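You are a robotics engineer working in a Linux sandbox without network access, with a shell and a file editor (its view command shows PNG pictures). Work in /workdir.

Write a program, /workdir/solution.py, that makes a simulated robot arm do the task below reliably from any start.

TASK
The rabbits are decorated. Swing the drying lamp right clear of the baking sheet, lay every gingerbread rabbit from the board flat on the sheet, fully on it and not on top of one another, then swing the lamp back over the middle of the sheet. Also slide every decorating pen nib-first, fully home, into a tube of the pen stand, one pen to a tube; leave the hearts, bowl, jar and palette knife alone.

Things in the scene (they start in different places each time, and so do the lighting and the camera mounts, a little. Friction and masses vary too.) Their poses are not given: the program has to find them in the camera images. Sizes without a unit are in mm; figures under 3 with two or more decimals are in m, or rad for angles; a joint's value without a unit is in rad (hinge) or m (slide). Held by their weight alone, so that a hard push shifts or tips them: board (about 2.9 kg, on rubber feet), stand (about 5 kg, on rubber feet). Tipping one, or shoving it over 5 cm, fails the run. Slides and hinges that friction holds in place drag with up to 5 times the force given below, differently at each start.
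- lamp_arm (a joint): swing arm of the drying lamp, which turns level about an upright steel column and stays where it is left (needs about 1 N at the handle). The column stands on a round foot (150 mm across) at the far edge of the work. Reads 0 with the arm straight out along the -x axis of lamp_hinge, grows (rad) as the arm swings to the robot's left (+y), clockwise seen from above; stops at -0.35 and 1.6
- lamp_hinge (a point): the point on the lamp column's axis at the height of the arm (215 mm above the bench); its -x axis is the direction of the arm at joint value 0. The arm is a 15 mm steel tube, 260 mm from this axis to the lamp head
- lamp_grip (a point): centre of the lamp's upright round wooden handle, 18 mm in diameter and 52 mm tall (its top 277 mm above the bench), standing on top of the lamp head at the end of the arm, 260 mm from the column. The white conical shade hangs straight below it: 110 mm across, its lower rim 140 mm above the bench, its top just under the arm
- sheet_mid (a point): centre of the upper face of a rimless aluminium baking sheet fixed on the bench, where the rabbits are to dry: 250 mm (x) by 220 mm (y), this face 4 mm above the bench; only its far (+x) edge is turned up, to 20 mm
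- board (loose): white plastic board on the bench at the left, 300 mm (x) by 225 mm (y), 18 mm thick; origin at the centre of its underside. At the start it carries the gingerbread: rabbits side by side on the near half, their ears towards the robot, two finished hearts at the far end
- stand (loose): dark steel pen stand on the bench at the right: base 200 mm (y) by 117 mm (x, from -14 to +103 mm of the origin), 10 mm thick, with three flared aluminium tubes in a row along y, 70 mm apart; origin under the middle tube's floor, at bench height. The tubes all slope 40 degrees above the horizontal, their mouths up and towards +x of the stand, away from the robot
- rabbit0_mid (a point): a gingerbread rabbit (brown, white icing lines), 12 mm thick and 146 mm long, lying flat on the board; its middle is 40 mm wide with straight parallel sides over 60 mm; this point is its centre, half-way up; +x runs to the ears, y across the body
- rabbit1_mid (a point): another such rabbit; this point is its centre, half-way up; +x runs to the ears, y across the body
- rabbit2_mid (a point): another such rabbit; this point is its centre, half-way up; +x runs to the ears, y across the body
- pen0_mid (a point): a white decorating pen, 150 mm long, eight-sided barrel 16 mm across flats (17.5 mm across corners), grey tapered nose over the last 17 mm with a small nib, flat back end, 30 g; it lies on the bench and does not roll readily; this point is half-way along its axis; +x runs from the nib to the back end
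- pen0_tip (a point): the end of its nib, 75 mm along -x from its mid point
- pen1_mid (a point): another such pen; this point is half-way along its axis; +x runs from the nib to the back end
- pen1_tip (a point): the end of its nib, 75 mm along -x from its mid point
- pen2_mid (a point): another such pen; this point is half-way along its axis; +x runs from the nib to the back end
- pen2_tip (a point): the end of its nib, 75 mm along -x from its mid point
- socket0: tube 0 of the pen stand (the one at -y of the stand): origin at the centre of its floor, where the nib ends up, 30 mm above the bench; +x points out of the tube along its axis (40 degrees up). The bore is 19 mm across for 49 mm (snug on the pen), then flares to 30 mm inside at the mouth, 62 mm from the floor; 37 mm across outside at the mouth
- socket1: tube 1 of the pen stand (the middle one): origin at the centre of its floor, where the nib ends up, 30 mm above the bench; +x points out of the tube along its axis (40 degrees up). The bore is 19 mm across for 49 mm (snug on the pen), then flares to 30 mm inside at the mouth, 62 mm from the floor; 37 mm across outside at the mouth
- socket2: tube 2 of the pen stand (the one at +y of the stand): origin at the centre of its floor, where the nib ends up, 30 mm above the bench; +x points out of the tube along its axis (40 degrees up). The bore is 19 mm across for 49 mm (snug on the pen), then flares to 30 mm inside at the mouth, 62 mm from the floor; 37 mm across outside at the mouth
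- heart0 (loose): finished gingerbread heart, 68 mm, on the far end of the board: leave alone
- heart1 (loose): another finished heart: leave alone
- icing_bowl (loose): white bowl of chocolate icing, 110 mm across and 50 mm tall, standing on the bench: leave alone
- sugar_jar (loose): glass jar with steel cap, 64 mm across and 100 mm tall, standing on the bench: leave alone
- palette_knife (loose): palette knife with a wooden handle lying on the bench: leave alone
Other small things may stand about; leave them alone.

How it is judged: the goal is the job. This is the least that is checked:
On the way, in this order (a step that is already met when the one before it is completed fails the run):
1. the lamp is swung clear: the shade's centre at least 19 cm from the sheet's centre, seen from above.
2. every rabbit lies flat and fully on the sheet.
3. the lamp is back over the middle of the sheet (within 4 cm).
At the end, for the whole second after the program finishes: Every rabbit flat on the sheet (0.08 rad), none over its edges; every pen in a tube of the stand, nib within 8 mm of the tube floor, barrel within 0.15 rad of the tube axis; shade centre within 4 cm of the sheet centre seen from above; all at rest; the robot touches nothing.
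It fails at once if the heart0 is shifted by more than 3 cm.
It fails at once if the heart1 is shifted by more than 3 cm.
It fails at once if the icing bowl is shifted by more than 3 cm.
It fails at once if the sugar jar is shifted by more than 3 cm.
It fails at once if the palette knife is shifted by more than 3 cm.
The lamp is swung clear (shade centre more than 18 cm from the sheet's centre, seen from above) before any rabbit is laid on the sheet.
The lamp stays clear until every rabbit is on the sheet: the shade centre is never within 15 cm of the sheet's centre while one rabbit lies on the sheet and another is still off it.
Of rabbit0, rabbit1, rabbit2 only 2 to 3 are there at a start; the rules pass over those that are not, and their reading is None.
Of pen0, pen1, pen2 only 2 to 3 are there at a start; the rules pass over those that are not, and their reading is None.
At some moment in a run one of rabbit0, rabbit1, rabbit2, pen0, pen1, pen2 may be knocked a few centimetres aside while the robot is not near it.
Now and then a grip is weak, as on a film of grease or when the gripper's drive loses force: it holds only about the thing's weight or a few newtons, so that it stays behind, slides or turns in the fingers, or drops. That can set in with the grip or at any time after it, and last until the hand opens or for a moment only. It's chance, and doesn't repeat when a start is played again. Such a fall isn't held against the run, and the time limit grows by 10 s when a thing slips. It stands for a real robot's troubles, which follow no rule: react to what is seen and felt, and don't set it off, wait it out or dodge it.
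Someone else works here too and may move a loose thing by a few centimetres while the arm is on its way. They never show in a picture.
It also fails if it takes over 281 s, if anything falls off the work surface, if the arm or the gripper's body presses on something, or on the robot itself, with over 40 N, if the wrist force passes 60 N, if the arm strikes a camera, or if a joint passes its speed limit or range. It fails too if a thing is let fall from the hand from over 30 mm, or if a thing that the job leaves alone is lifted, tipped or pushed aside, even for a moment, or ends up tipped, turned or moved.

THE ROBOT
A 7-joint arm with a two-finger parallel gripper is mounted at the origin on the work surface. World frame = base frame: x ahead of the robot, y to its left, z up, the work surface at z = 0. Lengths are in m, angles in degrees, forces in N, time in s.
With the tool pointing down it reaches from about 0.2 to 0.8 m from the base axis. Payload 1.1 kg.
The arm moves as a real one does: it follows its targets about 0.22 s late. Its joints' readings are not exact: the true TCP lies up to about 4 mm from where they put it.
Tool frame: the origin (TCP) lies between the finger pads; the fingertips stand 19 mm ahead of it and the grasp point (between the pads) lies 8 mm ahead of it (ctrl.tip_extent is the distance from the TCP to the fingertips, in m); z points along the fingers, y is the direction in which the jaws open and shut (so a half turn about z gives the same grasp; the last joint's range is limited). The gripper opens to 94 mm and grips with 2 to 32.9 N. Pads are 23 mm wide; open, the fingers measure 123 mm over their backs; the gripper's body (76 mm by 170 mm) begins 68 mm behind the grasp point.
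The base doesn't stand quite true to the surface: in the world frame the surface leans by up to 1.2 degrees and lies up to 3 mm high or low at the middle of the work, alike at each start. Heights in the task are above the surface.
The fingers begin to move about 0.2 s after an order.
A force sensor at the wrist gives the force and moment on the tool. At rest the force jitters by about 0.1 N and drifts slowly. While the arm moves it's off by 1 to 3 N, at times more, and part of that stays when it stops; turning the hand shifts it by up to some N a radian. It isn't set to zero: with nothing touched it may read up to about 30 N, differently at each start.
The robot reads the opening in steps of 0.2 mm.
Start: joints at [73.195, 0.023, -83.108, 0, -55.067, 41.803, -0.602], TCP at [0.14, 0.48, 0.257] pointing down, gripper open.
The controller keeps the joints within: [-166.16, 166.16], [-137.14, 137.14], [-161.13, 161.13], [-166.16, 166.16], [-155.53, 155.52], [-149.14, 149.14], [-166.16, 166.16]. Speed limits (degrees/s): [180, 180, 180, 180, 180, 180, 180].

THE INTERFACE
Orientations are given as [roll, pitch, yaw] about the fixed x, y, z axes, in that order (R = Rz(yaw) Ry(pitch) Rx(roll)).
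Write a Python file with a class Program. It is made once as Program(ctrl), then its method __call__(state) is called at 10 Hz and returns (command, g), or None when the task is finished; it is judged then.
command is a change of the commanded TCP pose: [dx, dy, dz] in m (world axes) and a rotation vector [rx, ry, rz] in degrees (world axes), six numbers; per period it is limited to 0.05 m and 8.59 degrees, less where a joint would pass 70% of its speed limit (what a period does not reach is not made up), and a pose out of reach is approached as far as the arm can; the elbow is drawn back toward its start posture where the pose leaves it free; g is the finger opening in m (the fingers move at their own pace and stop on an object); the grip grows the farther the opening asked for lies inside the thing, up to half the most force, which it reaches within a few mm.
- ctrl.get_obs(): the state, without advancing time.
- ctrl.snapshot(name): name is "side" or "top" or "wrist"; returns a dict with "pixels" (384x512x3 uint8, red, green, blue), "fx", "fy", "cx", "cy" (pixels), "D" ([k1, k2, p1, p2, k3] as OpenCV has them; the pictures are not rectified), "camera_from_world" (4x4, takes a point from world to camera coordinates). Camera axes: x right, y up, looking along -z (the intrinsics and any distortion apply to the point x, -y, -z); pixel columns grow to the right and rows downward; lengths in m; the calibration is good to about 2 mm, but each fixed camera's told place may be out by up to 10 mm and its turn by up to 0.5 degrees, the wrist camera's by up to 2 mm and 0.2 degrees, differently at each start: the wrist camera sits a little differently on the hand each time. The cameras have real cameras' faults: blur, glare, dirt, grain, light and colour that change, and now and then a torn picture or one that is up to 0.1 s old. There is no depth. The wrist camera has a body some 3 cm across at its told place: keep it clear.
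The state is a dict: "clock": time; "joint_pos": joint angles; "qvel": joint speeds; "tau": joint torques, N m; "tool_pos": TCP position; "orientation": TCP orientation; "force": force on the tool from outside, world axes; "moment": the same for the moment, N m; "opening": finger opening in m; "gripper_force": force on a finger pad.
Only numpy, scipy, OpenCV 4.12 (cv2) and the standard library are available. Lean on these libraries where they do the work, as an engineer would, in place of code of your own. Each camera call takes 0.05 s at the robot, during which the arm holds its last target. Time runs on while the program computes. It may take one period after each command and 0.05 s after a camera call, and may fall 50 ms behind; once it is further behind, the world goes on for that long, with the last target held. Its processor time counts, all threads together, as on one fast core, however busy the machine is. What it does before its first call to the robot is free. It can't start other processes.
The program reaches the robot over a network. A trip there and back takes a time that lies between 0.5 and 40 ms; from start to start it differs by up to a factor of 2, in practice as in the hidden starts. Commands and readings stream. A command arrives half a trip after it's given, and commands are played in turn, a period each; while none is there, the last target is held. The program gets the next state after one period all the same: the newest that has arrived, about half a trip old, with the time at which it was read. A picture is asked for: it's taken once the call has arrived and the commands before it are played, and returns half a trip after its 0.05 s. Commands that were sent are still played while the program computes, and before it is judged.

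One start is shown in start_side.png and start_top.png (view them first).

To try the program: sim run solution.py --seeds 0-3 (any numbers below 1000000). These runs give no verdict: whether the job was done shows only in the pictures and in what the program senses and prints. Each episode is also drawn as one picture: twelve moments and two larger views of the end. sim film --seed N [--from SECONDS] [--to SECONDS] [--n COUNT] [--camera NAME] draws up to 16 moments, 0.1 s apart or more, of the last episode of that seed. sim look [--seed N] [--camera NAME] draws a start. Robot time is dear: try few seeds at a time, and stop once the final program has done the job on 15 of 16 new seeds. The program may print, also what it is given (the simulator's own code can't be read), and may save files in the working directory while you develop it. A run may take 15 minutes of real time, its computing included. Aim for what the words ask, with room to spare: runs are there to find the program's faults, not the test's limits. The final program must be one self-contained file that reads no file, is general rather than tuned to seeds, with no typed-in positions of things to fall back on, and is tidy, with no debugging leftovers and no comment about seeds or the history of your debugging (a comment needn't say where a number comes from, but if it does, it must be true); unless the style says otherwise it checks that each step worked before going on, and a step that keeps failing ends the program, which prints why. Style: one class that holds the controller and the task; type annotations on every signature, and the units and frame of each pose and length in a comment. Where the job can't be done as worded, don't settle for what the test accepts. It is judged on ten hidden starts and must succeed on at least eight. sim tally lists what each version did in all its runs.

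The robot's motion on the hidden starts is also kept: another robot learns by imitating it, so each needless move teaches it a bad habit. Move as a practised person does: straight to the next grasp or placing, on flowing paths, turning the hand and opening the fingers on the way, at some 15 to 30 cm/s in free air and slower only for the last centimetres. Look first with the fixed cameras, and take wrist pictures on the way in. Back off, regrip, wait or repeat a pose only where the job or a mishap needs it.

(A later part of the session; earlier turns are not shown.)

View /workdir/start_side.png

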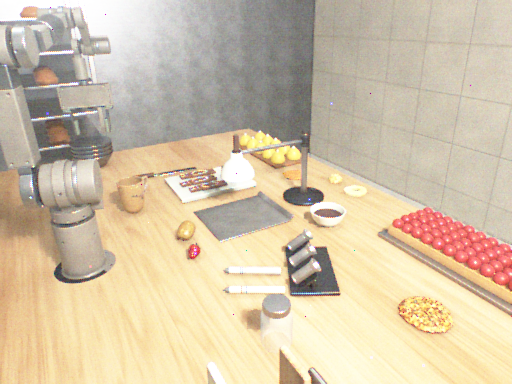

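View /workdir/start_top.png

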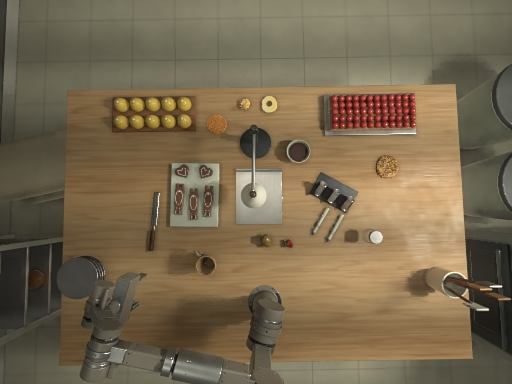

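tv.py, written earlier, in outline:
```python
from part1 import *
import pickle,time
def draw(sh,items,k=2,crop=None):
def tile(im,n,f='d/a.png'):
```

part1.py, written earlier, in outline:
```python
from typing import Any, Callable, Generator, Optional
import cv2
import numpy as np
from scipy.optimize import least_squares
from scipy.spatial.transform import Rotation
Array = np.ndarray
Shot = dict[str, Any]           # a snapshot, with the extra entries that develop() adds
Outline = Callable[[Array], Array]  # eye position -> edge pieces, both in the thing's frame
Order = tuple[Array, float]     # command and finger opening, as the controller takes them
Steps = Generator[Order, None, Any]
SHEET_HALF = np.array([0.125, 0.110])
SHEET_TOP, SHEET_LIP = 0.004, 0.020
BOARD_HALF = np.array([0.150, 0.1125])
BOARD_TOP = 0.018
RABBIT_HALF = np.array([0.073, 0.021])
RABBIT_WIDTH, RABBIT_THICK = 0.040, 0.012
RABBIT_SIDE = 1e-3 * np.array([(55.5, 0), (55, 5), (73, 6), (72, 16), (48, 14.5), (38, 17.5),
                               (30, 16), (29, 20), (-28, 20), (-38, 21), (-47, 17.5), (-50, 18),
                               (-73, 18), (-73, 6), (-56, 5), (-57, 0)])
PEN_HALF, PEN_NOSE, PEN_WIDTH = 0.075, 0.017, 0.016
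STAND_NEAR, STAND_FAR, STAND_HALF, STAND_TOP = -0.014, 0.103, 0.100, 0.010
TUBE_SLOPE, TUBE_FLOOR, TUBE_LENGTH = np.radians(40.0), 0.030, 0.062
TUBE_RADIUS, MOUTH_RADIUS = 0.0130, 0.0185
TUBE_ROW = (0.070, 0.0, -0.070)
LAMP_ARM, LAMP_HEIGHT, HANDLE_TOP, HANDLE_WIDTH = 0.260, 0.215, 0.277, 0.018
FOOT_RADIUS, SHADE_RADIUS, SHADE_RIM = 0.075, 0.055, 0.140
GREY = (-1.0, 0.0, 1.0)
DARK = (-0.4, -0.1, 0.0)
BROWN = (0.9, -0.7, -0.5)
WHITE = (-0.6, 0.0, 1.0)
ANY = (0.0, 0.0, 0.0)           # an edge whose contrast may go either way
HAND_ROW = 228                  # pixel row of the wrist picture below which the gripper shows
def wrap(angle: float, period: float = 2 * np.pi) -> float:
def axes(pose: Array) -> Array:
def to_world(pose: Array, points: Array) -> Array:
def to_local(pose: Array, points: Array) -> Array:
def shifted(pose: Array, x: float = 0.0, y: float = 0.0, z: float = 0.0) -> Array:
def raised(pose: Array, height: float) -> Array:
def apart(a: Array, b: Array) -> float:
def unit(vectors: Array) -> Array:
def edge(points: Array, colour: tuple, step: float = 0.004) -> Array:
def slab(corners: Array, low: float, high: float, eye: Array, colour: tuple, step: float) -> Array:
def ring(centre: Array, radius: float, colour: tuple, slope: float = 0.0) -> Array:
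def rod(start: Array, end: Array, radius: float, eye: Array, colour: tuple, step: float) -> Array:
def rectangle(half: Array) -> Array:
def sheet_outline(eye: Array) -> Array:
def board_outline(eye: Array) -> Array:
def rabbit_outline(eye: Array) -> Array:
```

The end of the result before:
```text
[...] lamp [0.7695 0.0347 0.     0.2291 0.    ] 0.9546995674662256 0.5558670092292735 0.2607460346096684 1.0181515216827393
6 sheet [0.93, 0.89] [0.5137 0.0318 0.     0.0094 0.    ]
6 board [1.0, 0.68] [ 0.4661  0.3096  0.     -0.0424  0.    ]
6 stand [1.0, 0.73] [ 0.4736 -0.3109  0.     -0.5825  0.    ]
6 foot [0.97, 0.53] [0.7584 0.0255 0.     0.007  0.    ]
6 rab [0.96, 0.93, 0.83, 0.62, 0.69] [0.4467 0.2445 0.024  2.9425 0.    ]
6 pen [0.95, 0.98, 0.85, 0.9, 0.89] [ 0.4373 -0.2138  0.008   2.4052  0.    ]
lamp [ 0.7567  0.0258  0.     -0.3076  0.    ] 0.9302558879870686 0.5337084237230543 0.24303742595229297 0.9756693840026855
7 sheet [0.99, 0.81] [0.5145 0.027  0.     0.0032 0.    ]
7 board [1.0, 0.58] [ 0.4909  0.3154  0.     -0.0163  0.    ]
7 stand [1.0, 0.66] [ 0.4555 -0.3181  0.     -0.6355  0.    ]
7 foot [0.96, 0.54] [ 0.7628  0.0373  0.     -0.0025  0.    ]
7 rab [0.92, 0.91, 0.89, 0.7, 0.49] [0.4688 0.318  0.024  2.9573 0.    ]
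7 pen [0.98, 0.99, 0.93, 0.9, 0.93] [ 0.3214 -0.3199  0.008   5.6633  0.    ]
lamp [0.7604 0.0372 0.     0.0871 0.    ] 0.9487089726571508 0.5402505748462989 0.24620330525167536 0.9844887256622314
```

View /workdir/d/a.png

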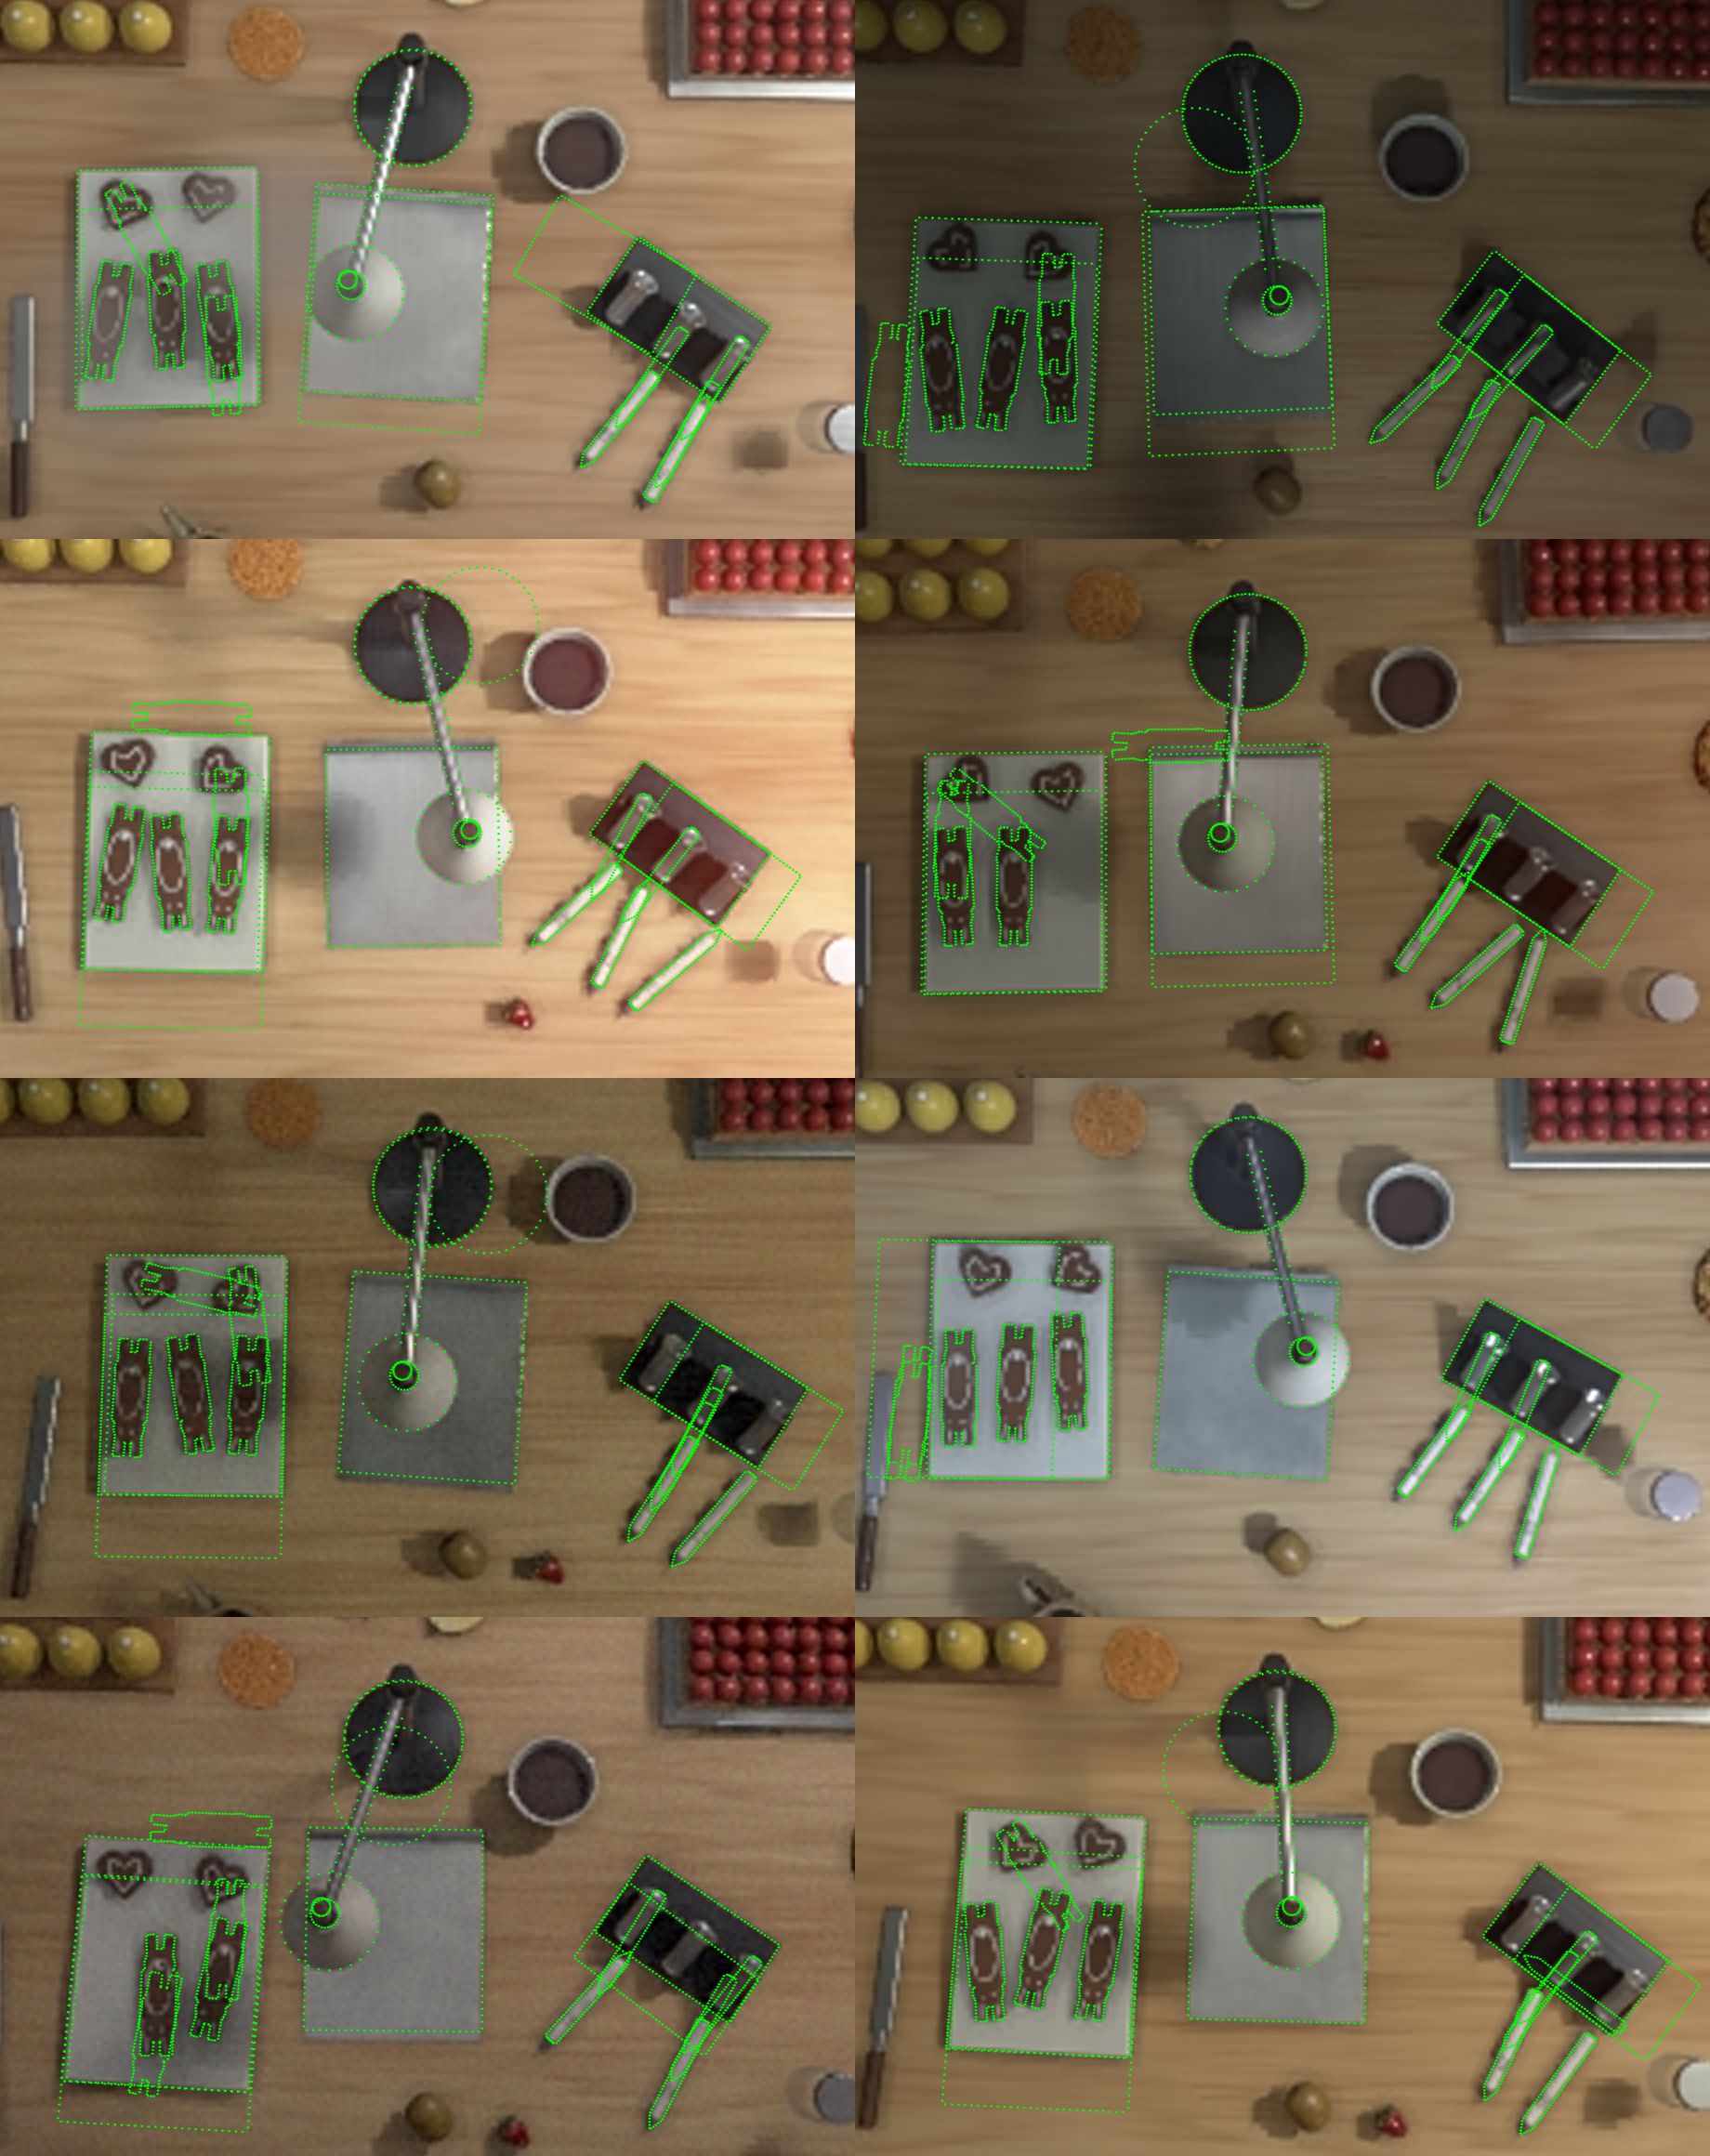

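```bash
cd /workdir; cat > tw.py <<'E'
from tv import *
log,pics=pickle.load(open('d/exp.pkl','rb'))
P=[develop(p[1],HAND_ROW) for p in pics if p[0]!='mv'][1:]
sheet=np.array([0.4776,0.0134,0,0.029,0]);board=np.array([0.4672,0.313,0,-0.0074,0]);stand=np.array([0.4514,-0.3023,0,-0.6229,0]);lamp=np.array([0.7381,0.0174,0,0.2383,0])
ims=[]
for k,what in [(0,'sb'),(1,'slbr'),(2,'sl'),(5,'br'),(6,'br'),(9,'tp'),(11,'tp'),(12,'t')]:
    sh=P[k];it=[]
    for w in what:
        t=time.time()
        Z=(.01,.01,.01,.05,0)
        if w in 'sbt':
            o,p={'s':(sheet_outline,sheet),'b':(board_outline,board),'t':(stand_outline,stand)}[w]
            p=search(sh,o,p,.04,p[3]+np.arange(-.06,.07,.03),.003)[0]
            R=[refine(sh,o,p,Z)]
            if w=='t':o=stand_and_tubes_outline;R.append(refine(sh,o,R[0],Z,(3,2)))
        if w=='l':o=lamp_outline;R=[refine(sh,o,lamp,Z,(16,10,5,3,2))]
        if w=='r':o=rabbit_outline;R=[refine(sh,o,p,(.01,.01,0.0,.1,0),(3,2)) for p in search(sh,o,np.array([.45,.32,.02]),.1,np.arange(2.6,3.7,.08),.002,3)]
        if w=='p':o=pen_outline;R=[refine(sh,o,p,(.01,.01,0.0,.1,0),(3,2)) for p in search(sh,o,np.array([.35,-.25,.01]),.1,np.arange(-1.1,0,.06),.002,3)]
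        for p in R:print(k,w,p,round(support(sh,o,p),2),round(time.time()-t,3));it.append((o,p))
    ims.append(draw(sh,it,2,(0,250,0,512)))
tile(ims,2)
E
python3 tw.py
```

View /workdir/d/a.png

```text
0 s [ 0.4851  0.0194 -0.0034  0.0244  0.    ] 0.76 0.052
0 b [ 0.4675  0.3194 -0.0076 -0.0115  0.    ] 1.0 0.038
1 s [0.4829 0.0188 0.015  0.0267 0.    ] 0.77 0.04
1 l [0.7343 0.0275 0.0037 0.258  0.    ] 0.81 0.049
1 b [ 0.4681  0.3236 -0.0107 -0.0089  0.    ] 1.0 0.042
1 r [0.4391 0.2544 0.02   3.0518 0.    ] 0.98 0.117
1 r [0.4519 0.3882 0.02   3.0043 0.    ] 0.95 0.118
1 r [0.4418 0.324  0.02   3.2739 0.    ] 0.96 0.119
2 s [0.4839 0.0181 0.019  0.0278 0.    ] 0.74 0.039
2 l [0.7353 0.0257 0.0065 0.241  0.    ] 0.86 0.041
5 b [ 0.4671  0.3198 -0.006  -0.0119  0.    ] 1.0 0.038
5 r [0.4515 0.3889 0.02   2.9504 0.    ] 1.0 0.097
5 r [0.4408 0.3233 0.02   3.2559 0.    ] 1.0 0.097
5 r [0.4381 0.2541 0.02   3.0309 0.    ] 0.99 0.098
6 b [ 0.458   0.32   -0.0056 -0.0136  0.    ] 0.6 0.043
6 r [0.4515 0.389  0.02   2.945  0.    ] 1.0 0.095
6 r [0.4407 0.3232 0.02   3.261  0.    ] 0.99 0.096
6 r [0.4378 0.2512 0.02   3.0917 0.    ] 0.89 0.097
9 t [ 0.4468 -0.2908  0.001  -0.6402  0.    ] 0.8 0.055
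9 t [ 0.4468 -0.2908  0.0011 -0.6366  0.    ] 0.81 0.057
9 p [ 0.4047 -0.1831  0.01   -0.8295  0.    ] 1.0 0.113
9 p [ 0.3712 -0.2422  0.01   -0.4529  0.    ] 0.93 0.114
9 p [ 0.3187 -0.3     0.01   -0.8638  0.    ] 1.0 0.115
11 t [ 0.4531 -0.282  -0.0004 -0.636   0.    ] 0.44 0.05
11 t [ 0.4529 -0.2822  0.0009 -0.638   0.    ] 0.45 0.051
11 p [ 0.4256 -0.2058  0.01   -0.8282  0.    ] 0.79 0.117
11 p [ 0.4101 -0.189   0.01   -0.828   0.    ] 0.95 0.117
11 p [ 0.4348 -0.2781  0.01   -0.5618  0.    ] 0.57 0.118
12 t [ 0.4504 -0.2929  0.0018 -0.6338  0.    ] 0.89 0.047
12 t [ 0.4503 -0.2928  0.0031 -0.6319  0.    ] 0.91 0.049
```

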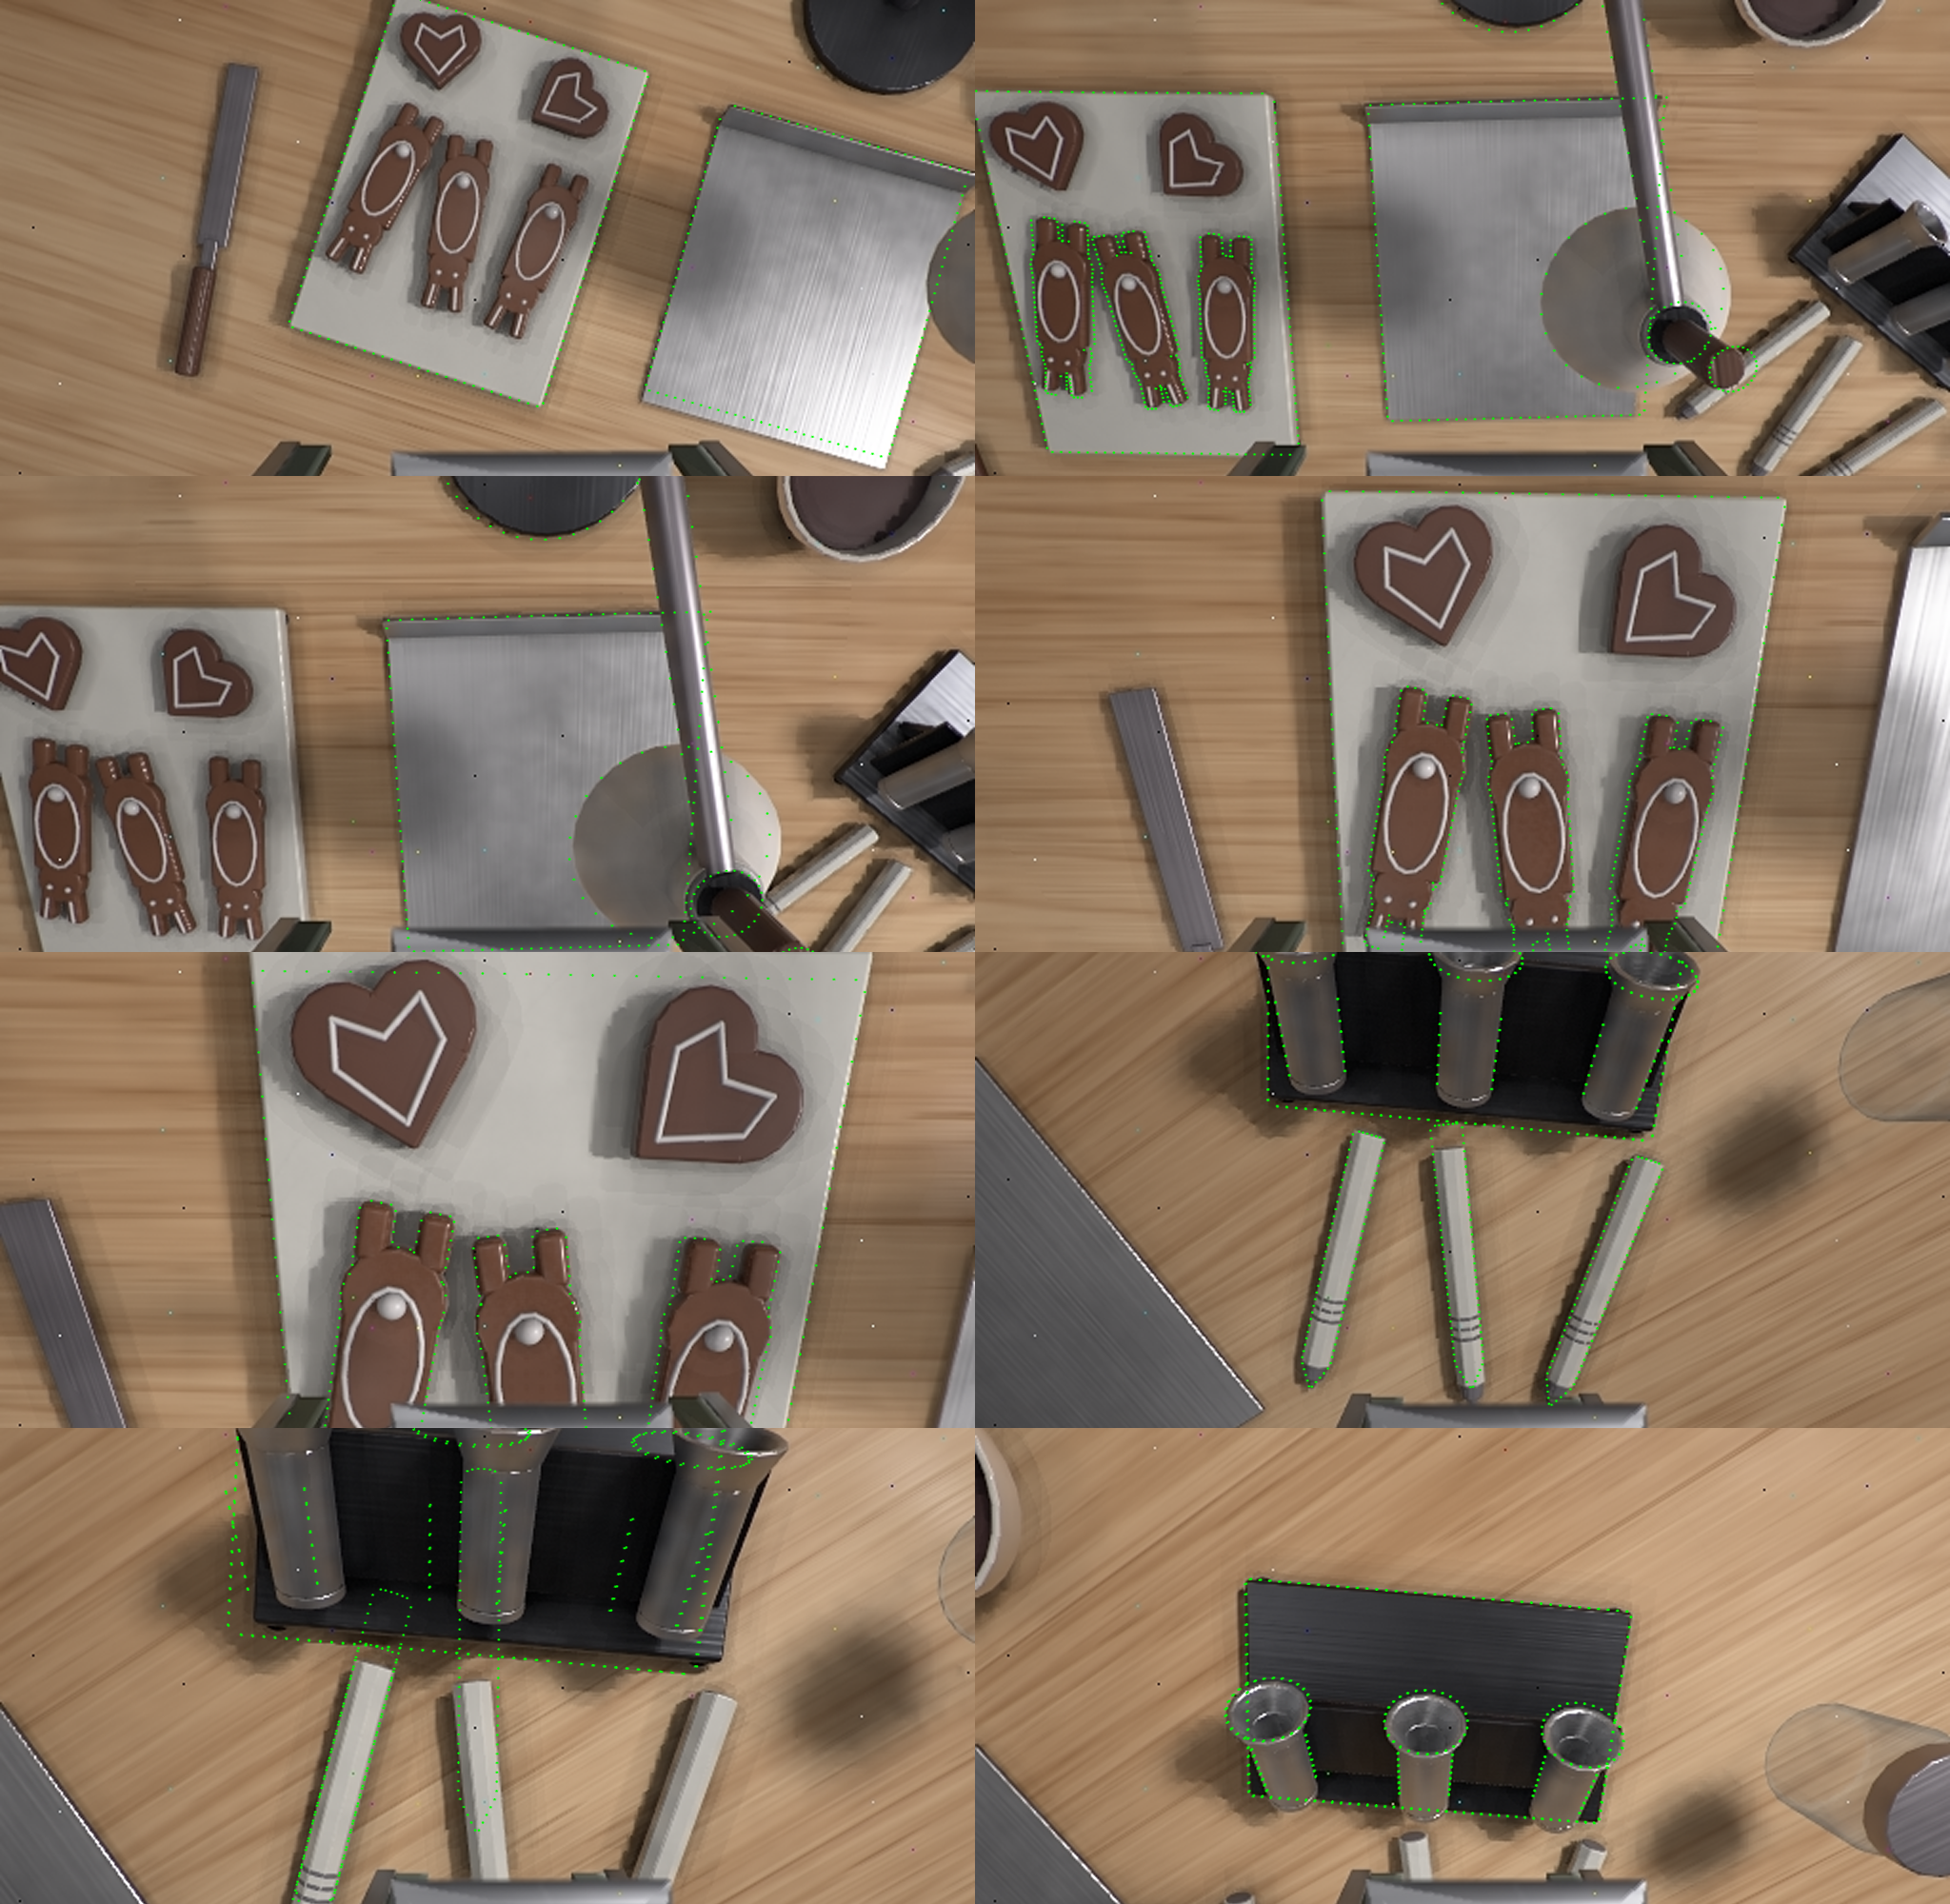

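```bash
cd /workdir; cat > cal.py <<'E'
from tv import *
import part1 as M
log,pics=pickle.load(open('d/exp.pkl','rb'))
P=[develop(p[1],HAND_ROW) for p in pics if p[0]!='mv'][1:]
names='z0 sx sy lipx lipz stop slow tr foot hubr hubz'.split()
x0=np.array([-.001,.012,-.013,.135,.02,.01,.002,.013,.012,.015,.22])
objs=np.array([[.477,.0194,.025],[.4675,.3194,-.0115],[.449,-.292,-.635],[.737,.026,.245]])
uses={0:[0,1],1:[0,1,3],2:[0,1,3],5:[1],8:[0],9:[2],10:[2],11:[2],12:[2]}
def outl(j,v,eye):
    if j==0:
        p=sheet_outline(eye);lip=p[:,2]>.01;p[lip,0]=p[lip,3]=v[3];p[lip,2]=p[lip,5]=.02;return p
    if j==1:return board_outline(eye)
    if j==2:
        M.TUBE_RADIUS=v[7];p=stand_and_tubes_outline(eye)
        for a,b in((.01,v[5]),(.002,v[6])):
            m=abs(p[:,2]-a)<1e-9;p[m,2]=p[m,5]=b+1e-8
        return p
    p=lamp_outline(eye);m=abs(p[:,2]-.012)<1e-9;p[m,2]=p[m,5]=v[8]
    m=abs(p[:,2]-.22)<1e-9;p[m,:6]=ring([-LAMP_ARM,0,v[10]],v[9],DARK)[:,:6];return p
def shot(k,v,off):
    B=np.eye(4);B[:3,:3]=Rotation.from_rotvec([v[2],-v[1],0]).as_matrix();B[:3,3]=np.array([0,0,v[0]-.47*v[1]])+off
    s=dict(P[k]);s['camera_from_world']=s['camera_from_world']@B;s['eye']=np.linalg.inv(s['camera_from_world'])[:3,3];return s
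X=np.r_[x0,objs.ravel(),np.zeros(3*len(uses))];X0=X.copy()
def un(X):return X[:11],X[11:23].reshape(4,3),X[23:].reshape(-1,3)
for reach in (7,5,4,3,2,2):
    v,ob,off=un(X);obs=[]
    for n,(k,js) in enumerate(uses.items()):
        s=shot(k,v,off[n])
        for j in js:
            pose=np.r_[ob[j,:2],0,ob[j,2],0];eye=to_local(pose,s['eye'])
            pc=outl(j,v,eye);keep=visible(s,project(s,to_world(pose,pc[:,:6].reshape(-1,2,3)))).all(1)
            c,pts,px,nm=edge_profiles(s,lambda e:pc,pose,reach+1)
            r=np.arange(len(c));pk=np.argmax(c[:,1:-1]*(1-.5*(np.arange(-reach,reach+1)/reach)**2),1)+1
            a,b,d=(c[r,pk+i] for i in(-1,0,1));fr=np.clip((d-a)/np.maximum(4*b-2*(a+d),1e-6),-1,1)
            obs.append((n,k,j,eye,keep,px+(pk-reach-1+fr)[:,None]*nm,nm,np.clip(b/.05,0,1)))
    def f(X):
        v,ob,off=un(X);R=[]
        for n,k,j,eye,keep,fd,nm,w in obs:
            pc=outl(j,v,eye)[keep];R.append(w*((project(shot(k,v,off[n]),to_world(np.r_[ob[j,:2],0,ob[j,2],0],(pc[:,:3]+pc[:,3:6])/2))-fd)*nm).sum(1))
        return np.r_[np.concatenate(R),np.repeat(off.ravel()/.004,4),(X-X0)[3:11]/.01]
    X=least_squares(f,X,loss='soft_l1',f_scale=.4,x_scale=.001,diff_step=None,max_nfev=12).x
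    print(reach,dict(zip(names,X[:11].round(4).tolist())))
v,ob,off=un(X);print(ob,off*1000)
ims=[]
for n,(k,js) in enumerate(uses.items()):
    if k in(1,2,9,11,12,0):ims.append(draw(shot(k,v,off[n]),[(lambda e,j=j:outl(j,v,e),np.r_[ob[j,:2],0,ob[j,2],0]) for j in js],3,(0,230,110,440)))
tile(ims,2)
E
python3 cal.py
```

View /workdir/d/a.png

```text
7 {'z0': -0.0017, 'sx': 0.0163, 'sy': -0.0142, 'lipx': 0.1353, 'lipz': 0.02, 'stop': 0.0085, 'slow': 0.0118, 'tr': 0.013, 'foot': 0.012, 'hubr': 0.0135, 'hubz': 0.2232}
5 {'z0': -0.0017, 'sx': 0.0162, 'sy': -0.014, 'lipx': 0.1354, 'lipz': 0.02, 'stop': 0.0084, 'slow': 0.0109, 'tr': 0.013, 'foot': 0.012, 'hubr': 0.014, 'hubz': 0.2245}
4 {'z0': -0.0017, 'sx': 0.0163, 'sy': -0.0138, 'lipx': 0.1355, 'lipz': 0.02, 'stop': 0.0083, 'slow': 0.0111, 'tr': 0.013, 'foot': 0.012, 'hubr': 0.014, 'hubz': 0.2248}
3 {'z0': -0.0018, 'sx': 0.0165, 'sy': -0.0138, 'lipx': 0.1355, 'lipz': 0.02, 'stop': 0.0082, 'slow': 0.0116, 'tr': 0.013, 'foot': 0.012, 'hubr': 0.014, 'hubz': 0.2249}
2 {'z0': -0.0018, 'sx': 0.0167, 'sy': -0.0135, 'lipx': 0.1356, 'lipz': 0.02, 'stop': 0.008, 'slow': 0.0123, 'tr': 0.013, 'foot': 0.012, 'hubr': 0.014, 'hubz': 0.2251}
2 {'z0': -0.0018, 'sx': 0.0168, 'sy': -0.0134, 'lipx': 0.1357, 'lipz': 0.02, 'stop': 0.008, 'slow': 0.0129, 'tr': 0.013, 'foot': 0.012, 'hubr': 0.014, 'hubz': 0.2252}
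[[ 0.4748  0.0201  0.0261]
 [ 0.4678  0.3211 -0.0138]
 [ 0.4503 -0.2934 -0.6335]
 [ 0.7379  0.0211  0.2484]] [[-0.3557 -1.5547 -2.7164]
 [-0.1057  1.0375 -1.3833]
 [ 0.0342  1.0673 -0.9758]
 [-0.5901 -1.06   -1.2243]
 [ 1.3696  0.187   0.1526]
 [-0.107   0.0001  1.1443]
 [ 0.1784 -0.4062  1.589 ]
 [-0.2064  0.0189  1.1182]
 [ 0.0657  0.4457  1.5245]]
```

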